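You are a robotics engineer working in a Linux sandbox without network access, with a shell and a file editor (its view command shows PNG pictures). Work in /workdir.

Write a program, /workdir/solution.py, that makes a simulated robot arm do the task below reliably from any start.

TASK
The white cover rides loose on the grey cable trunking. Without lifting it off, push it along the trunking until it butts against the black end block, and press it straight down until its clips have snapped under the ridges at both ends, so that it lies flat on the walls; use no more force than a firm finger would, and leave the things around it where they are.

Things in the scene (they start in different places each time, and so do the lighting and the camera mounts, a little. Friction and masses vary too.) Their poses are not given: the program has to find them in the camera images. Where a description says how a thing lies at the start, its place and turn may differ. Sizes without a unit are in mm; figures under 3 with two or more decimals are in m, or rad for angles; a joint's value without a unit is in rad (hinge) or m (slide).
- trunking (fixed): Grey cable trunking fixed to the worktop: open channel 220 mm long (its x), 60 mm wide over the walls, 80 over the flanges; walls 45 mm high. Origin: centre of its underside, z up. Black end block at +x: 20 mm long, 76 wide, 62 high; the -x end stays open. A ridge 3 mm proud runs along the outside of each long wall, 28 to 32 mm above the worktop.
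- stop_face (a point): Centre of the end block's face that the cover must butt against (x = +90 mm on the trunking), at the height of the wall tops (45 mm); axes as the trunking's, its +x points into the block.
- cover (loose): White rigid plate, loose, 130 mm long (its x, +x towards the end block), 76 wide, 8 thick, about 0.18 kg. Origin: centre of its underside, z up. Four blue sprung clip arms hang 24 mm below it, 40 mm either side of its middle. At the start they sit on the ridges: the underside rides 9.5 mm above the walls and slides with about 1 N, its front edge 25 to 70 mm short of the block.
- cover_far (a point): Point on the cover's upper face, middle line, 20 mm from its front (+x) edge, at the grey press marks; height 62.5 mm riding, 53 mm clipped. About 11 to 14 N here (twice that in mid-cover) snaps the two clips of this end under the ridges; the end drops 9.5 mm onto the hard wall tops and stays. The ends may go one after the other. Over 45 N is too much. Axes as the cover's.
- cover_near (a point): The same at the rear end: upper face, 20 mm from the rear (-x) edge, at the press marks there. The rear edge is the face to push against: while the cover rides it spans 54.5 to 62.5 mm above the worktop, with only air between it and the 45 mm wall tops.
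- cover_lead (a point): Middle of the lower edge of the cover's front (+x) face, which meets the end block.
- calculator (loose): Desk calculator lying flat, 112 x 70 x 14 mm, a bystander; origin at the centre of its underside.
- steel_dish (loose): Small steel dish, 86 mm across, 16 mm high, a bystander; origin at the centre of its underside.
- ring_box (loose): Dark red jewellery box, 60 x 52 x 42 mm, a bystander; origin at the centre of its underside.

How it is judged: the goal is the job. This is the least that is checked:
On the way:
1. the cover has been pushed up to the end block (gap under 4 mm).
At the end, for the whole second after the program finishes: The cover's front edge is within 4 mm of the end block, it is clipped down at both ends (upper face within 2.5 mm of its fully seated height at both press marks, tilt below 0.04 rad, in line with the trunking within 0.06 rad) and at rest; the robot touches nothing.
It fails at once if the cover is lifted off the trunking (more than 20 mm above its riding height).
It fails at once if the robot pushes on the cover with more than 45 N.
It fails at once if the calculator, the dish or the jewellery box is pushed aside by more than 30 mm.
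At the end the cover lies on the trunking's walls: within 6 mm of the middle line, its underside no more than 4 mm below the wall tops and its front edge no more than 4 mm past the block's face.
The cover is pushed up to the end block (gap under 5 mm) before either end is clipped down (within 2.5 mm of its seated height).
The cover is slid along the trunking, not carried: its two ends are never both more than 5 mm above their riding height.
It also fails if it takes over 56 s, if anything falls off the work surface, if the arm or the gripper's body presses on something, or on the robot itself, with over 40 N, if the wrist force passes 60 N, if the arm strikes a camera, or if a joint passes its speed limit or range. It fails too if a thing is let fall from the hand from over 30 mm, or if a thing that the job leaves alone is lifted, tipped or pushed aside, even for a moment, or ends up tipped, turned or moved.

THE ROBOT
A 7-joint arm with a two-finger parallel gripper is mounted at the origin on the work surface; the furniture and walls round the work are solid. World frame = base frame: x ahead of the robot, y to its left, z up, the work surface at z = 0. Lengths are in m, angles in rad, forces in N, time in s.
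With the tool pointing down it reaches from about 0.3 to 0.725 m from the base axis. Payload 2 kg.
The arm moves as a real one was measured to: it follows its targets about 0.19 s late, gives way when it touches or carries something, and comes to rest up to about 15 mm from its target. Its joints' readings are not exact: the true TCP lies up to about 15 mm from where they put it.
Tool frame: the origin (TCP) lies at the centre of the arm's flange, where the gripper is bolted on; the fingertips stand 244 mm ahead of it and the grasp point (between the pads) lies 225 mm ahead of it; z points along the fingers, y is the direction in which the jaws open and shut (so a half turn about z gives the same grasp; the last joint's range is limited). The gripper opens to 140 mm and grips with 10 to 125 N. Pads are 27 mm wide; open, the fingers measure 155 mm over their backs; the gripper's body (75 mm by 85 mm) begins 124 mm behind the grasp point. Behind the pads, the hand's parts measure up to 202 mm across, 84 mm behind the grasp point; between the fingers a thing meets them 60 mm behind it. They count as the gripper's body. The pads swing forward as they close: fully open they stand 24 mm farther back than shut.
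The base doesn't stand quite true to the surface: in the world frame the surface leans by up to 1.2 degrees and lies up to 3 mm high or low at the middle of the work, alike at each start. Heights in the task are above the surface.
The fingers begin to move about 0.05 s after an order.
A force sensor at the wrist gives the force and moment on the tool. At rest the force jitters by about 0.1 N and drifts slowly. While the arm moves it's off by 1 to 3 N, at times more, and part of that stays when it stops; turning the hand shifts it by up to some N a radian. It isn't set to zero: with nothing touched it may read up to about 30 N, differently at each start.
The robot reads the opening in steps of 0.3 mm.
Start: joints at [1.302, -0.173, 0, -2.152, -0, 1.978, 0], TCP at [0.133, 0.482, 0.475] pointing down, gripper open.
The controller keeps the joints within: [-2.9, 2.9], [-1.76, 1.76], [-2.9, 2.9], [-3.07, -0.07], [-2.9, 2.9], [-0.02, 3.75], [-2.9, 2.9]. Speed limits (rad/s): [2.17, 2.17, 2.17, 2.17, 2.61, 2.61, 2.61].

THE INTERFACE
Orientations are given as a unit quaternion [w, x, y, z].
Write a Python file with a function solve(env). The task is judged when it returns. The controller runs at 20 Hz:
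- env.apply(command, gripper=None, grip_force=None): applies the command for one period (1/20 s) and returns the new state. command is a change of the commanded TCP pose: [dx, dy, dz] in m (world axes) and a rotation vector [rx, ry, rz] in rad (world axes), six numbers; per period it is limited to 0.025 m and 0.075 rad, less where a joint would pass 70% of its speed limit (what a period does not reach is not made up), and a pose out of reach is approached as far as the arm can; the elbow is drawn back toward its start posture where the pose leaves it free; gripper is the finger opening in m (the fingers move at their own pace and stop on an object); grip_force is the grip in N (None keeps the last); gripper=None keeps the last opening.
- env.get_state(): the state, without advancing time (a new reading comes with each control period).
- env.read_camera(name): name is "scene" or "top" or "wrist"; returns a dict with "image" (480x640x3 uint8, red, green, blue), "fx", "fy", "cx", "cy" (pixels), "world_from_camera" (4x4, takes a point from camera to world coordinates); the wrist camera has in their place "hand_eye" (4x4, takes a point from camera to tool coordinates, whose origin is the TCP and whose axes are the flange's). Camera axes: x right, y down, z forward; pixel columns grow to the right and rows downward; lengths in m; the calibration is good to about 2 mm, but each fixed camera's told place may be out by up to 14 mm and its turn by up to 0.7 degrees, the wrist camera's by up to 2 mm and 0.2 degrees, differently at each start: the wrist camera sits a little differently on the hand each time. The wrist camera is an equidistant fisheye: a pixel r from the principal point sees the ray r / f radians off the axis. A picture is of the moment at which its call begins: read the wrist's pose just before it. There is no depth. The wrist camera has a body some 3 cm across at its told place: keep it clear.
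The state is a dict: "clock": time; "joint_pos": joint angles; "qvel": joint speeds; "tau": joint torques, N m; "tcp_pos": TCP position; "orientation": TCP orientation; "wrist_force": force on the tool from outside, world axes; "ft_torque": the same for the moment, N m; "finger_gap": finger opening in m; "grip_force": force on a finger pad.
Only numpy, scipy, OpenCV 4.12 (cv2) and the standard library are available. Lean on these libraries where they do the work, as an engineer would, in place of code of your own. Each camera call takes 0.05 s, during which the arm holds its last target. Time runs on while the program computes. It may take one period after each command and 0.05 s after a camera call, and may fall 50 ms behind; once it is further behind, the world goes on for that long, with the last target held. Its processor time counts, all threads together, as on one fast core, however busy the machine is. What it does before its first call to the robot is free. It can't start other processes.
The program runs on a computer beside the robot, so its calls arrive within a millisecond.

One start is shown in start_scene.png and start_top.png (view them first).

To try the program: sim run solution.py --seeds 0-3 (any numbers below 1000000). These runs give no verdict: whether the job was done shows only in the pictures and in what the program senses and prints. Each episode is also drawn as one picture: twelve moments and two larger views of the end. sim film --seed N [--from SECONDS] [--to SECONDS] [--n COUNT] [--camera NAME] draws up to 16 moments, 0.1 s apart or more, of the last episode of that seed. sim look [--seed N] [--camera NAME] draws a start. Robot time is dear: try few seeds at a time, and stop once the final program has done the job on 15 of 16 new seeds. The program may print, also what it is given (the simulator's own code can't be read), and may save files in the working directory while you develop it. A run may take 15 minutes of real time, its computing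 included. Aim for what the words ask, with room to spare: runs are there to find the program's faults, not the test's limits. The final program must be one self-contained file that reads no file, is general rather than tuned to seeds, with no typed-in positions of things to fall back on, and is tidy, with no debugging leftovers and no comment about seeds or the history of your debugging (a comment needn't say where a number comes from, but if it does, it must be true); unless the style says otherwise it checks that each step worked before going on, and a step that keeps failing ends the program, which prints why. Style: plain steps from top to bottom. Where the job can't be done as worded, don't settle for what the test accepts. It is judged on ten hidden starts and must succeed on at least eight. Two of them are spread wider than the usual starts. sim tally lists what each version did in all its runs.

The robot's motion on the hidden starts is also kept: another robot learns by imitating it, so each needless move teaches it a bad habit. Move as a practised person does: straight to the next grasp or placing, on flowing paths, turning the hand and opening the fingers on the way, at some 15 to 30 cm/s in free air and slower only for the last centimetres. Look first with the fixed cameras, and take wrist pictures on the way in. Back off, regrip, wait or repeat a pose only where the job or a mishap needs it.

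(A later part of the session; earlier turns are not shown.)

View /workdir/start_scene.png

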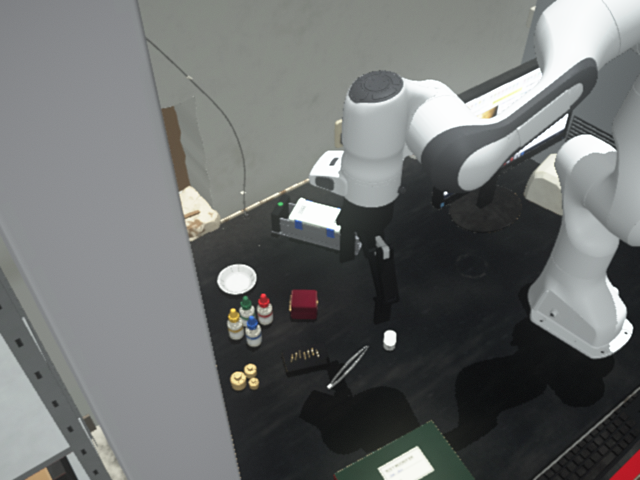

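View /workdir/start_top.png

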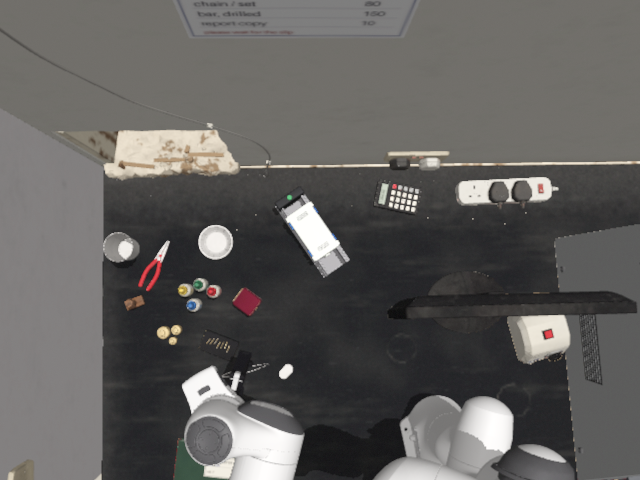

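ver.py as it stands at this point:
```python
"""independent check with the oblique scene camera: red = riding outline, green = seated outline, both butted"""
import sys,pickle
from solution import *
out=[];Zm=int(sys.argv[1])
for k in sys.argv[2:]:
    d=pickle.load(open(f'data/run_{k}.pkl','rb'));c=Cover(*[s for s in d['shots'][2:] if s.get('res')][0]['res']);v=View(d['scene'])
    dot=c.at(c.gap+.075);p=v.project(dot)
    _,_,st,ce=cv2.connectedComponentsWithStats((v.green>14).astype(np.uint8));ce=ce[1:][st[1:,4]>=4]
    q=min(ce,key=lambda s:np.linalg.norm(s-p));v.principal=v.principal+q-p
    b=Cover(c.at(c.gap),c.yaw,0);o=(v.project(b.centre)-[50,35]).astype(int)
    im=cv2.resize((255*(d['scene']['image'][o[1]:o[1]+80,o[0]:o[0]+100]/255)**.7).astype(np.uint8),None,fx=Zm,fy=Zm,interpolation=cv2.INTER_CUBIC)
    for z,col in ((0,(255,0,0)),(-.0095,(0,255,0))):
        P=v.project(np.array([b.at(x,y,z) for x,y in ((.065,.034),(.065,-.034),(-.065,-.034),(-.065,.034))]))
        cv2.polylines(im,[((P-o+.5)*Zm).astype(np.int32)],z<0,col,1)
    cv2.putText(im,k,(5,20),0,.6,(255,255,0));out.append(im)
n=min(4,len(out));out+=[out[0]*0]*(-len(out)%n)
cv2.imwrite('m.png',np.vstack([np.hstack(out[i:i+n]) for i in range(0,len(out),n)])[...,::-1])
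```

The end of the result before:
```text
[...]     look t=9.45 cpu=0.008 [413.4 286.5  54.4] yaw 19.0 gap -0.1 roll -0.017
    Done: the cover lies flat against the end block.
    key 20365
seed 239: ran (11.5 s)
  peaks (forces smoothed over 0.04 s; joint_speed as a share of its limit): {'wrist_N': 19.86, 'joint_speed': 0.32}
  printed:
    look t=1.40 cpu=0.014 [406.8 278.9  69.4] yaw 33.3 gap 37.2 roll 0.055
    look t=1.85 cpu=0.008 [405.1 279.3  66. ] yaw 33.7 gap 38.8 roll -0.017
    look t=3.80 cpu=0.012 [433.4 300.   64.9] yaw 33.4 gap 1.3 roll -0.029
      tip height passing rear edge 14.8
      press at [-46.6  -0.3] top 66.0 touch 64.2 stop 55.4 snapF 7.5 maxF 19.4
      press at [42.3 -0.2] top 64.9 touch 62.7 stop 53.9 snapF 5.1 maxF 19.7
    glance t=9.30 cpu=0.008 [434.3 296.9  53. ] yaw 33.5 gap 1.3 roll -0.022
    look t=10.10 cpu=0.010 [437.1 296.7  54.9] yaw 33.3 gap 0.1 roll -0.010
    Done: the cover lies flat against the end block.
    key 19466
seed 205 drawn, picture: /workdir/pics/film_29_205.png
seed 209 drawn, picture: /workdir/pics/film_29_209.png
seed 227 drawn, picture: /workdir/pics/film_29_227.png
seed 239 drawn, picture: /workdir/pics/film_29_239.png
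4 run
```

```bash
cd /workdir; sim run dev.py --seeds 203,211,234,241,100,101 | tee f2.txt | grep -v -e drawn -e printed
```

View /workdir/pics/film_29_205.png

```text
seed 203: ran (10.6 s)
  peaks (forces smoothed over 0.04 s; joint_speed as a share of its limit): {'wrist_N': 20.95, 'joint_speed': 0.37}
    look t=0.95 cpu=0.012 [387.1 306.3  57.7] yaw 20.0 gap 63.8 roll -0.018
    look t=1.40 cpu=0.011 [382.1 306.9  60.8] yaw 21.3 gap 62.7 roll 0.010
    look t=3.40 cpu=0.008 [433.  328.6  62.9] yaw 20.5 gap 1.4 roll -0.033
      tip height passing rear edge 13.8
      press at [-48.2  -1.3] top 60.8 touch 63.1 stop 54.8 snapF 6.3 maxF 21.0
      press at [41.7  0.1] top 63.1 touch 54.1 stop 53.5 snapF 19.4 maxF 19.9
    glance t=8.40 cpu=0.004 [434.1 325.2  50. ] yaw 20.2 gap 1.4 roll -0.027
    look t=9.20 cpu=0.007 [436.9 323.9  52.2] yaw 20.1 gap -0.0 roll -0.012
    Done: the cover lies flat against the end block.
    key 45093
seed 211: ran (11.8 s)
  peaks (forces smoothed over 0.04 s; joint_speed as a share of its limit): {'wrist_N': 19.43, 'joint_speed': 0.29}
    look t=1.60 cpu=0.011 [497.6 244.8  67.8] yaw 26.8 gap 58.0 roll -0.027
    look t=2.05 cpu=0.008 [495.3 245.7  67.7] yaw 27.2 gap 57.2 roll -0.020
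    look t=4.10 cpu=0.012 [541.7 271.2  66.7] yaw 26.8 gap 1.3 roll -0.036
      tip height passing rear edge 14.1
      press at [-45.6  -0.6] top 67.7 touch 64.4 stop 56.8 snapF 8.7 maxF 19.4
      press at [42.5 -0.5] top 66.3 touch 56.1 stop 55.5 snapF 18.0 maxF 18.2
    glance t=9.60 cpu=0.007 [542.3 268.8  54.7] yaw 27.0 gap 1.3 roll -0.025
    look t=10.40 cpu=0.008 [544.7 268.3  57.7] yaw 26.7 gap 0.0 roll -0.017
    Done: the cover lies flat against the end block.
    key 2202
seed 234: ran (11.2 s)
  peaks (forces smoothed over 0.04 s; joint_speed as a share of its limit): {'wrist_N': 22.36, 'joint_speed': 0.35}
    look t=0.95 cpu=0.012 [429.2 454.8  64.4] yaw 17.0 gap 49.7 roll -0.023
    look t=1.40 cpu=0.012 [428.9 454.   61.7] yaw 17.1 gap 49.9 roll -0.010
    look t=3.35 cpu=0.008 [471.5 467.5  62.7] yaw 17.1 gap 1.1 roll -0.030
      tip height passing rear edge 12.1
      press at [-44.6  -1.1] top 61.7 touch 60.4 stop 51.3 snapF 5.0 maxF 19.2
      press at [44.4  0.5] top 60.7 touch 52.1 stop 51.2 snapF 22.2 maxF 22.4
    glance t=9.00 cpu=0.008 [472.4 465.7  48. ] yaw 17.3 gap 1.1 roll -0.034
    look t=9.80 cpu=0.008 [475.3 464.2  49.9] yaw 17.0 gap 0.3 roll -0.001
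    Done: the cover lies flat against the end block.
    key 40465
seed 241: ran (10.8 s)
  peaks (forces smoothed over 0.04 s; joint_speed as a share of its limit): {'wrist_N': 19.15, 'joint_speed': 0.35}
    look t=0.95 cpu=0.011 [348.6 327.8  63.4] yaw 20.4 gap 62.9 roll -0.021
    look t=1.40 cpu=0.012 [346.2 327.7  63.6] yaw 20.8 gap 62.8 roll -0.015
    look t=3.45 cpu=0.008 [398.9 350.5  63. ] yaw 20.7 gap 1.7 roll -0.044
      tip height passing rear edge 13.7
      press at [-47.3  -0.8] top 63.6 touch 61.7 stop 54.3 snapF 6.6 maxF 19.4
      press at [43.3 -0.9] top 62.6 touch 53.4 stop 52.9 snapF 19.1 maxF 19.6
    glance t=8.60 cpu=0.009 [399.7 346.   50.2] yaw 21.0 gap 1.7 roll -0.022
    look t=9.40 cpu=0.008 [402.5 344.7  50.2] yaw 20.5 gap 0.8 roll 0.002
    Done: the cover lies flat against the end block.
    key 20108
seed 100: ran (11.25 s)
  peaks (forces smoothed over 0.04 s; joint_speed as a share of its limit): {'wrist_N': 24.09, 'joint_speed': 0.31}
    look t=1.30 cpu=0.012 [511.7 333.4  66.1] yaw 8.9 gap 28.1 roll -0.040
    look t=1.75 cpu=0.008 [509.9 333.7  64.4] yaw 9.9 gap 28.5 roll -0.019
    look t=3.40 cpu=0.008 [530.9 339.6  64.6] yaw 9.6 gap 1.8 roll -0.041
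      tip height passing rear edge 12.1
      press at [-45.4  -0.5] top 64.4 touch 63.0 stop 53.8 snapF 6.7 maxF 18.7
      press at [43.8 -0.2] top 63.3 touch 54.8 stop 53.8 snapF 23.8 maxF 24.1
    glance t=9.05 cpu=0.004 [530.3 336.5  52.4] yaw 9.7 gap 1.8 roll -0.032
    look t=9.85 cpu=0.008 [533.  334.7  55.1] yaw 9.3 gap -0.2 roll -0.020
    Done: the cover lies flat against the end block.
    key 55673
seed 101: ran (11.2 s)
  peaks (forces smoothed over 0.04 s; joint_speed as a share of its limit): {'wrist_N': 18.79, 'joint_speed': 0.43}
    look t=1.00 cpu=0.008 [451.3 409.4  63.5] yaw 25.3 gap 60.1 roll -0.024
    look t=1.45 cpu=0.008 [448.1 408.2  63.2] yaw 25.7 gap 59.8 roll -0.012
    look t=3.40 cpu=0.004 [496.9 431.1  64. ] yaw 25.6 gap 1.3 roll -0.023
      tip height passing rear edge 12.7
      press at [-44.5  -0.1] top 63.2 touch 61.6 stop 52.3 snapF 6.6 maxF 18.7
      press at [44.4 -0.6] top 61.8 touch 52.9 stop 52.1 snapF 18.1 maxF 18.2
    glance t=9.00 cpu=0.008 [496.4 429.5  51. ] yaw 25.8 gap 1.3 roll -0.036
    look t=9.80 cpu=0.008 [499.7 428.1  52.6] yaw 25.3 gap 0.1 roll -0.022
    Done: the cover lies flat against the end block.
    key 77353
6 run
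```

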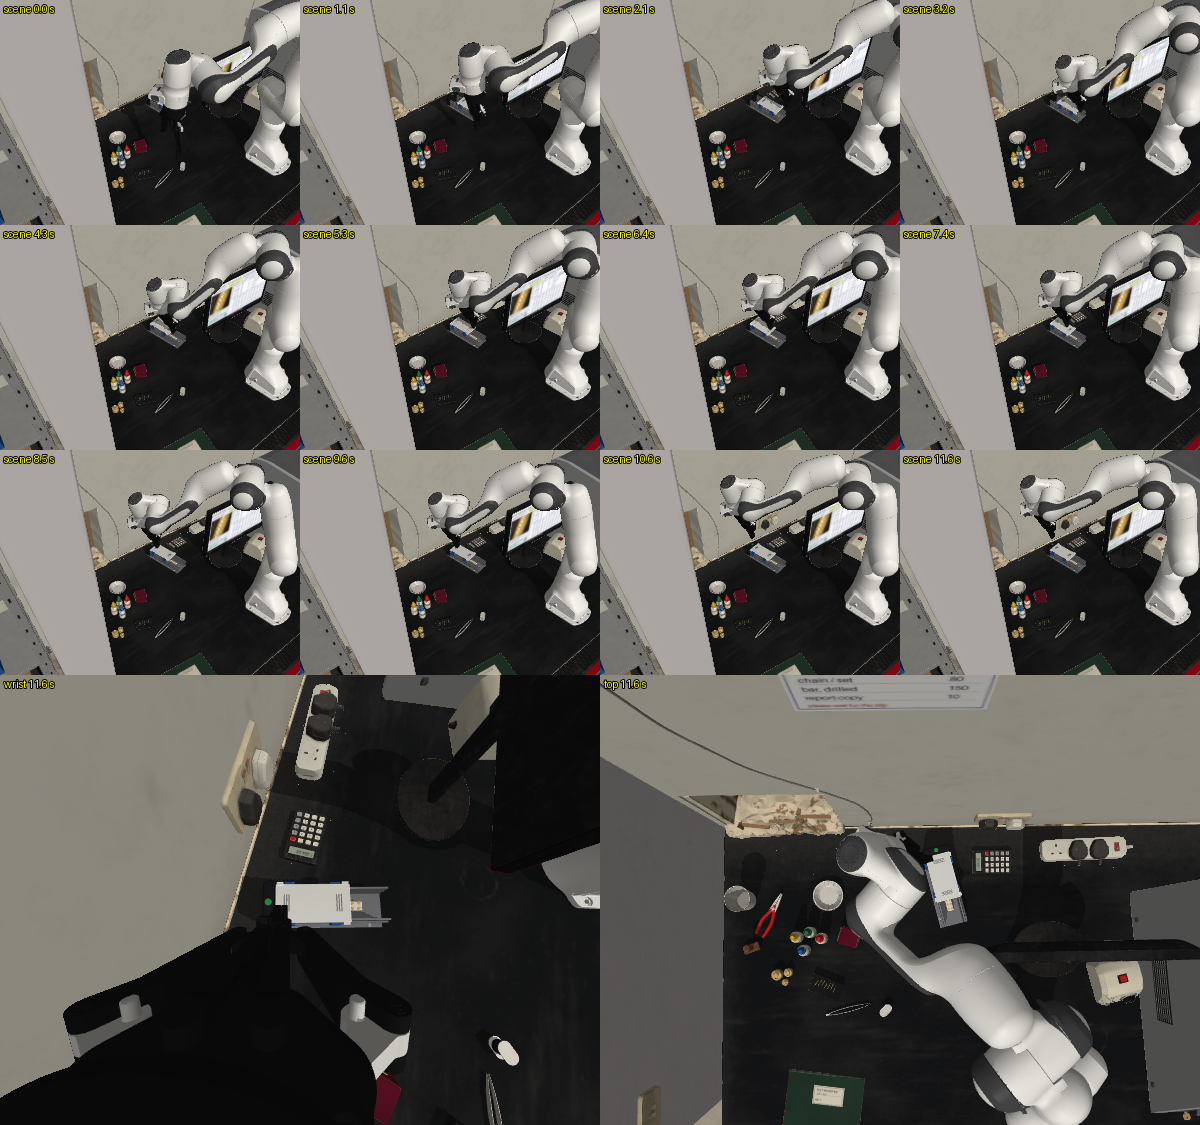

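```bash
cd /workdir; sim run dev.py --seeds 102-105 | tee f3.txt | grep -v -e drawn -e printed; sim run solution.py --seeds 106-107
K=$(cat f1.txt f2.txt f3.txt | awk '/key/{print $2}'); python3 ver.py 5 $K; cat > t8.py <<'E'
import sys,pickle,numpy as np,cv2
def fk(q):
    T=np.eye(4);P=[]
    for a,d,al,t in zip([0,0,0,.0825,-.0825,0,.088],[.333,0,.316,0,.384,0,0],np.array([0,-1,1,1,-1,1,1])*np.pi/2,q):
        c,s,ca,sa=np.cos(t),np.sin(t),np.cos(al),np.sin(al)
        T=T@np.array([[c,-s,0,a],[s*ca,c*ca,-sa,-d*sa],[s*sa,c*sa,ca,d*ca],[0,0,0,1]]);P.append(T[:3,3])
    return P+[T[:3,3]+.23*T[:3,2]]
for k in sys.argv[1:]:
    L=pickle.load(open(f'data/run_{k}.pkl','rb'))['log'];m=9;w=0
    for l in L:
        P=fk(l[0]['joint_pos']);S=np.vstack([np.linspace(a,b,15) for a,b in zip(P[3:],P[4:])])
        m=min(m,np.linalg.norm(S-np.clip(S,[.29,-.4,0],[.35,.145,.40]),axis=1).min());w=max(w,S[:,0].max())
    t=np.array([l[2] for l in L]);c=np.array([l[0]['clock'] for l in L])
    print(k,'link axis to monitor %.3f to wall %.3f vmax %.2f'%(m,.667-w,(np.linalg.norm(np.diff(t,axis=0),axis=1)/np.diff(c)).max()))
E
python3 t8.py $K; python3 -c "
import cv2,glob,numpy as np
cv2.imwrite('n.png',np.hstack([cv2.imread(glob.glob(f'pics/film_*_{s}.png')[0]) for s in (106,107)]))"
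```

View /workdir/m.png

View /workdir/n.png

```text
seed 102: ran (11.4 s)
  peaks (forces smoothed over 0.04 s; joint_speed as a share of its limit): {'wrist_N': 18.2, 'joint_speed': 0.38}
    look t=1.25 cpu=0.012 [448.5 307.   63.7] yaw 24.7 gap 67.0 roll -0.024
    look t=1.70 cpu=0.008 [446.4 306.4  63.9] yaw 25.0 gap 66.6 roll -0.019
    look t=3.90 cpu=0.008 [502.9 333.7  62.7] yaw 25.2 gap 1.5 roll -0.027
      tip height passing rear edge 14.4
      press at [-47.4  -0.1] top 63.9 touch 63.7 stop 55.3 snapF 7.2 maxF 18.6
      press at [43.7 -0.3] top 63.7 touch 54.5 stop 53.9 snapF 17.9 maxF 18.1
    glance t=9.20 cpu=0.004 [503.  330.6  51.5] yaw 25.0 gap 1.5 roll -0.021
    look t=10.00 cpu=0.012 [505.7 329.5  53.2] yaw 24.7 gap -0.9 roll 0.005
    Done: the cover lies flat against the end block.
    key 14986
seed 103: ran (11.05 s)
  peaks (forces smoothed over 0.04 s; joint_speed as a share of its limit): {'wrist_N': 24.46, 'joint_speed': 0.42}
    look t=1.15 cpu=0.008 [421.8 300.2  63.5] yaw 33.0 gap 33.6 roll 0.010
    look t=1.60 cpu=0.007 [418.9 300.4  63.7] yaw 33.0 gap 33.5 roll -0.025
    look t=3.50 cpu=0.008 [442.  317.9  64.1] yaw 33.3 gap 1.4 roll -0.038
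      tip height passing rear edge 14.4
      press at [-48.9  -0.2] top 63.7 touch 62.9 stop 55.2 snapF 7.9 maxF 21.7
      press at [42.5 -0.2] top 62.9 touch 54.1 stop 53.5 snapF 23.8 maxF 24.4
    glance t=8.85 cpu=0.008 [442.6 315.1  52.1] yaw 33.3 gap 1.4 roll -0.018
    look t=9.65 cpu=0.012 [445.  314.5  52.1] yaw 33.1 gap 0.6 roll -0.029
    Done: the cover lies flat against the end block.
    key 90352
seed 104: ran (11.0 s)
  peaks (forces smoothed over 0.04 s; joint_speed as a share of its limit): {'wrist_N': 24.16, 'joint_speed': 0.33}
    look t=0.95 cpu=0.008 [458.2 413.5  64.1] yaw 11.8 gap 55.9 roll -0.027
    look t=1.40 cpu=0.008 [455.4 412.6  63.3] yaw 12.2 gap 56.3 roll -0.012
    look t=3.10 cpu=0.011 [504.6 423.3  63.6] yaw 12.1 gap 1.7 roll -0.031
      tip height passing rear edge 12.0
      press at [-44.5  -0.2] top 63.3 touch 61.0 stop 52.2 snapF 4.8 maxF 32.7
      press at [44.   0.3] top 61.7 touch 53.1 stop 52.1 snapF 23.3 maxF 23.5
    glance t=8.80 cpu=0.008 [504.4 420.7  51.3] yaw 12.2 gap 1.7 roll -0.026
    look t=9.60 cpu=0.008 [507.  419.3  52.3] yaw 11.8 gap 0.1 roll -0.035
    Done: the cover lies flat against the end block.
    key 32353
seed 105: ran (11.35 s)
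  peaks (forces smoothed over 0.04 s; joint_speed as a share of its limit): {'wrist_N': 19.8, 'joint_speed': 0.38}
    look t=1.20 cpu=0.008 [458.6 320.   64.3] yaw 23.1 gap 55.3 roll -0.027
    look t=1.65 cpu=0.008 [455.5 318.9  64.3] yaw 23.2 gap 55.2 roll -0.015
    look t=3.70 cpu=0.011 [506.3 344.1  54.6] yaw 23.3 gap 2.4 roll -0.046
      tip height passing rear edge 13.6
      press at [-46.9  -0.6] top 64.3 touch 63.5 stop 55.1 snapF 7.6 maxF 20.0
      press at [43.9 -0.1] top 63.5 touch 54.3 stop 53.7 snapF 18.7 maxF 19.0
    glance t=9.15 cpu=0.008 [500.5 336.9  53.3] yaw 23.4 gap 2.4 roll -0.027
    look t=9.95 cpu=0.008 [503.1 335.6  54.5] yaw 23.2 gap 0.0 roll -0.025
    Done: the cover lies flat against the end block.
    key 47812
4 run
seed 106: ran (11.7 s)
  peaks (forces smoothed over 0.04 s; joint_speed as a share of its limit): {'wrist_N': 20.2, 'joint_speed': 0.23}
  printed:
    Done: the cover lies flat against the end block.
seed 107: ran (11.1 s)
  peaks (forces smoothed over 0.04 s; joint_speed as a share of its limit): {'wrist_N': 20.01, 'joint_speed': 0.33}
  printed:
    Done: the cover lies flat against the end block.
seed 106 drawn, picture: /workdir/pics/film_41_106.png
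seed 107 drawn, picture: /workdir/pics/film_41_107.png
2 run
13635 link axis to monitor 0.072 to wall 0.117 vmax 0.30
21533 link axis to monitor 0.107 to wall 0.081 vmax 0.28
20365 link axis to monitor 0.118 to wall 0.220 vmax 0.31
19466 link axis to monitor 0.107 to wall 0.213 vmax 0.31
45093 link axis to monitor 0.102 to wall 0.193 vmax 0.29
2202 link axis to monitor 0.082 to wall 0.102 vmax 0.31
40465 link axis to monitor 0.156 to wall 0.152 vmax 0.25
20108 link axis to monitor 0.130 to wall 0.228 vmax 0.27
55673 link axis to monitor 0.121 to wall 0.094 vmax 0.28
77353 link axis to monitor 0.148 to wall 0.133 vmax 0.28
14986 link axis to monitor 0.090 to wall 0.127 vmax 0.28
90352 link axis to monitor 0.075 to wall 0.191 vmax 0.28
32353 link axis to monitor 0.140 to wall 0.121 vmax 0.26
47812 link axis to monitor 0.096 to wall 0.126 vmax 0.28
```

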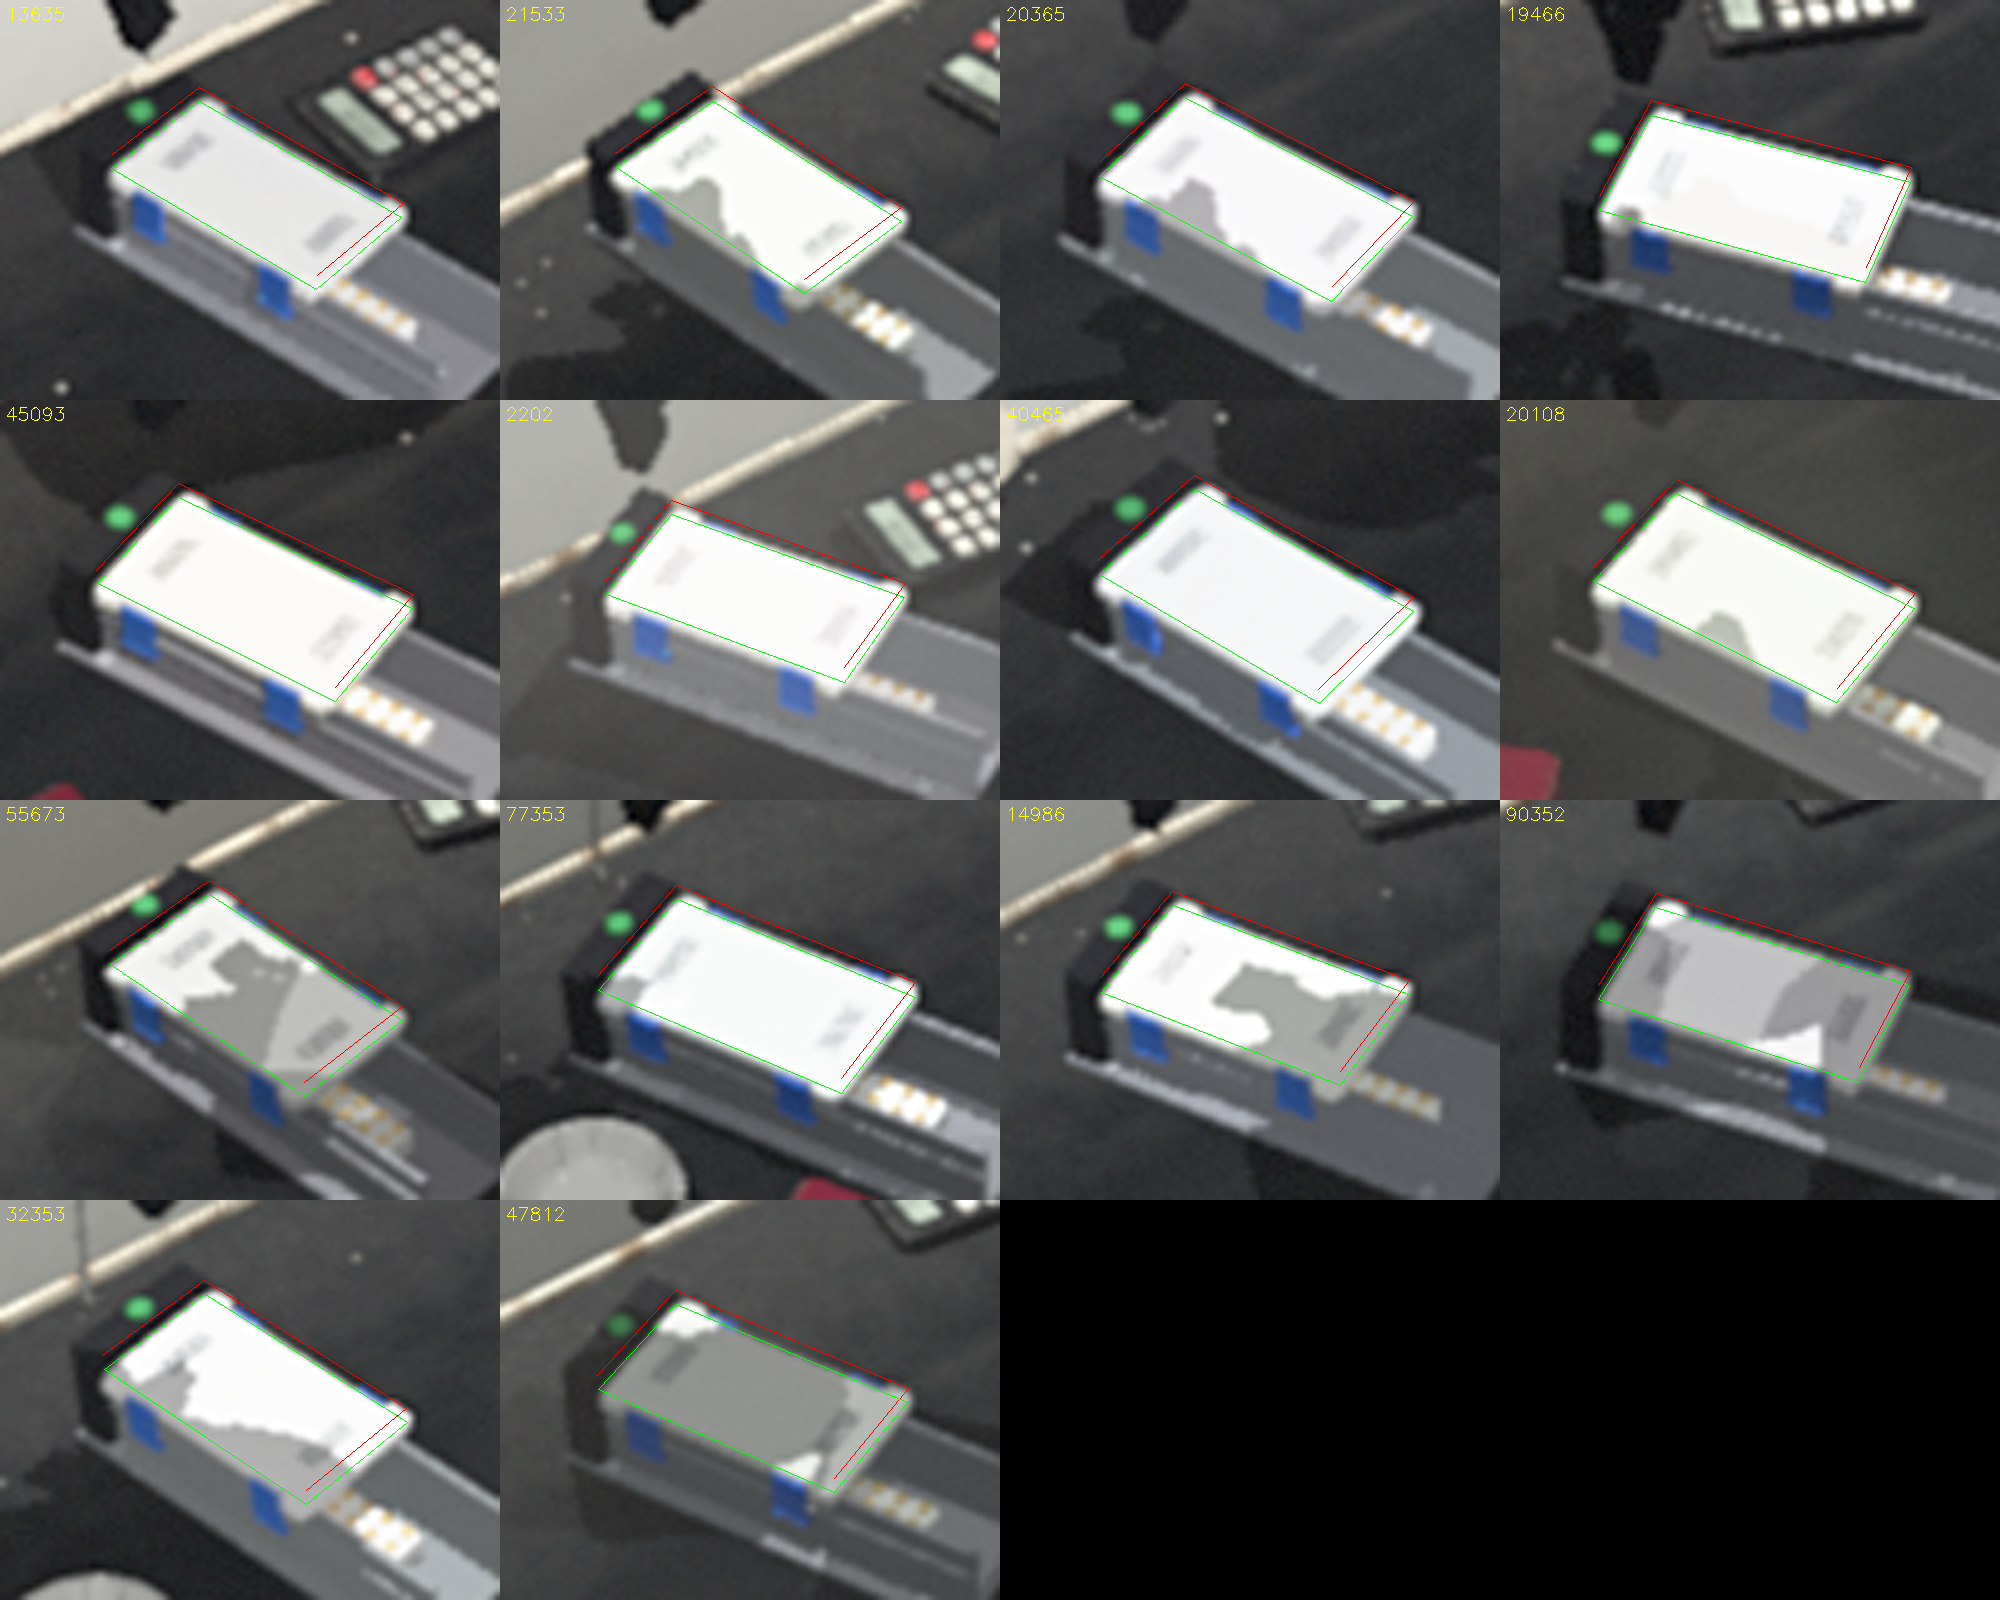

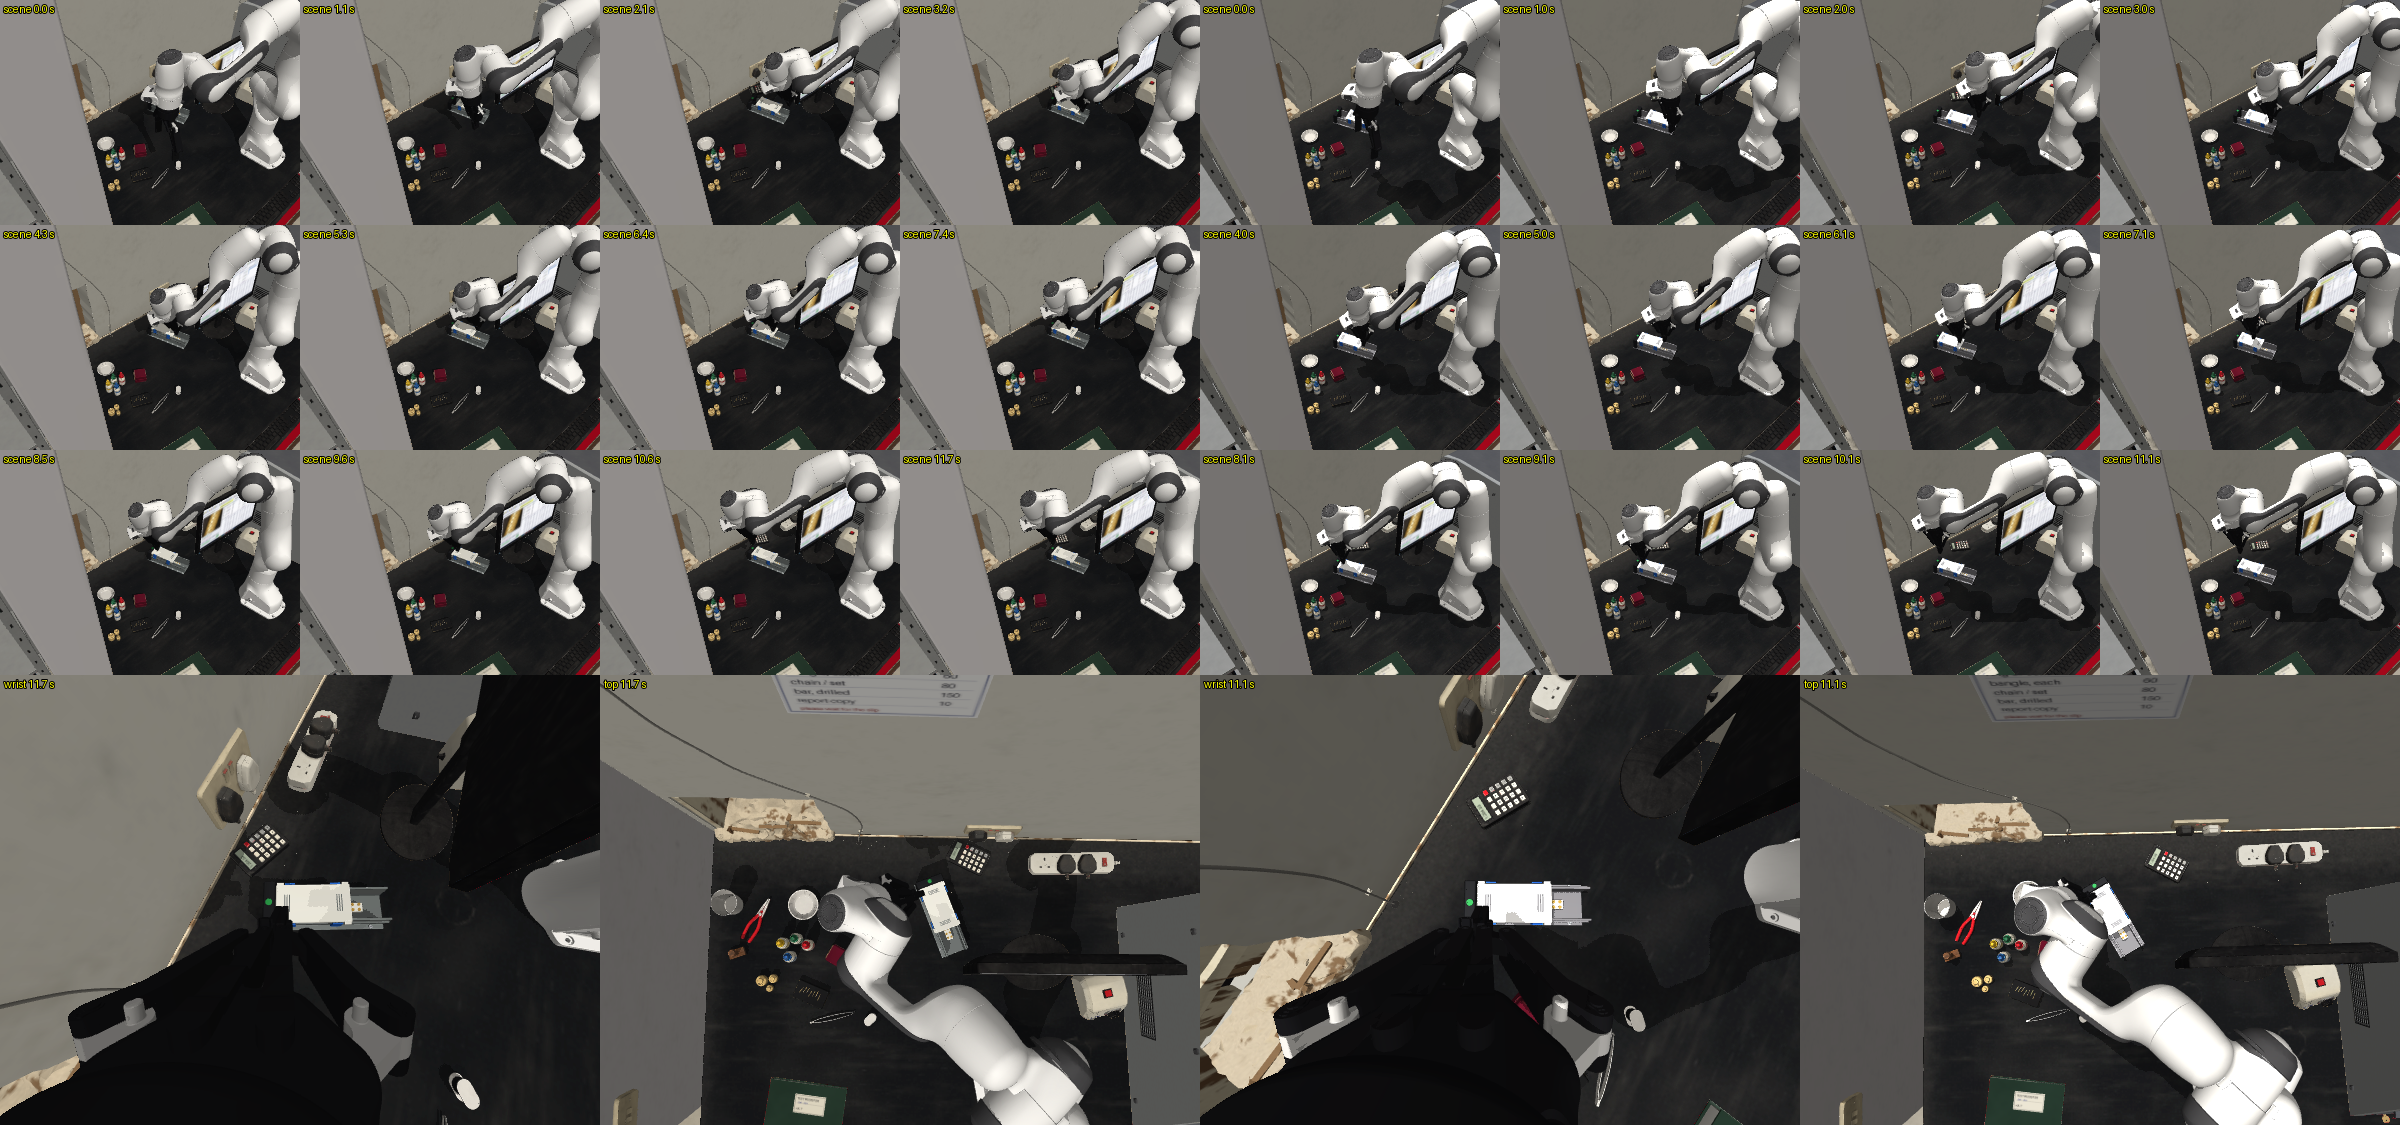

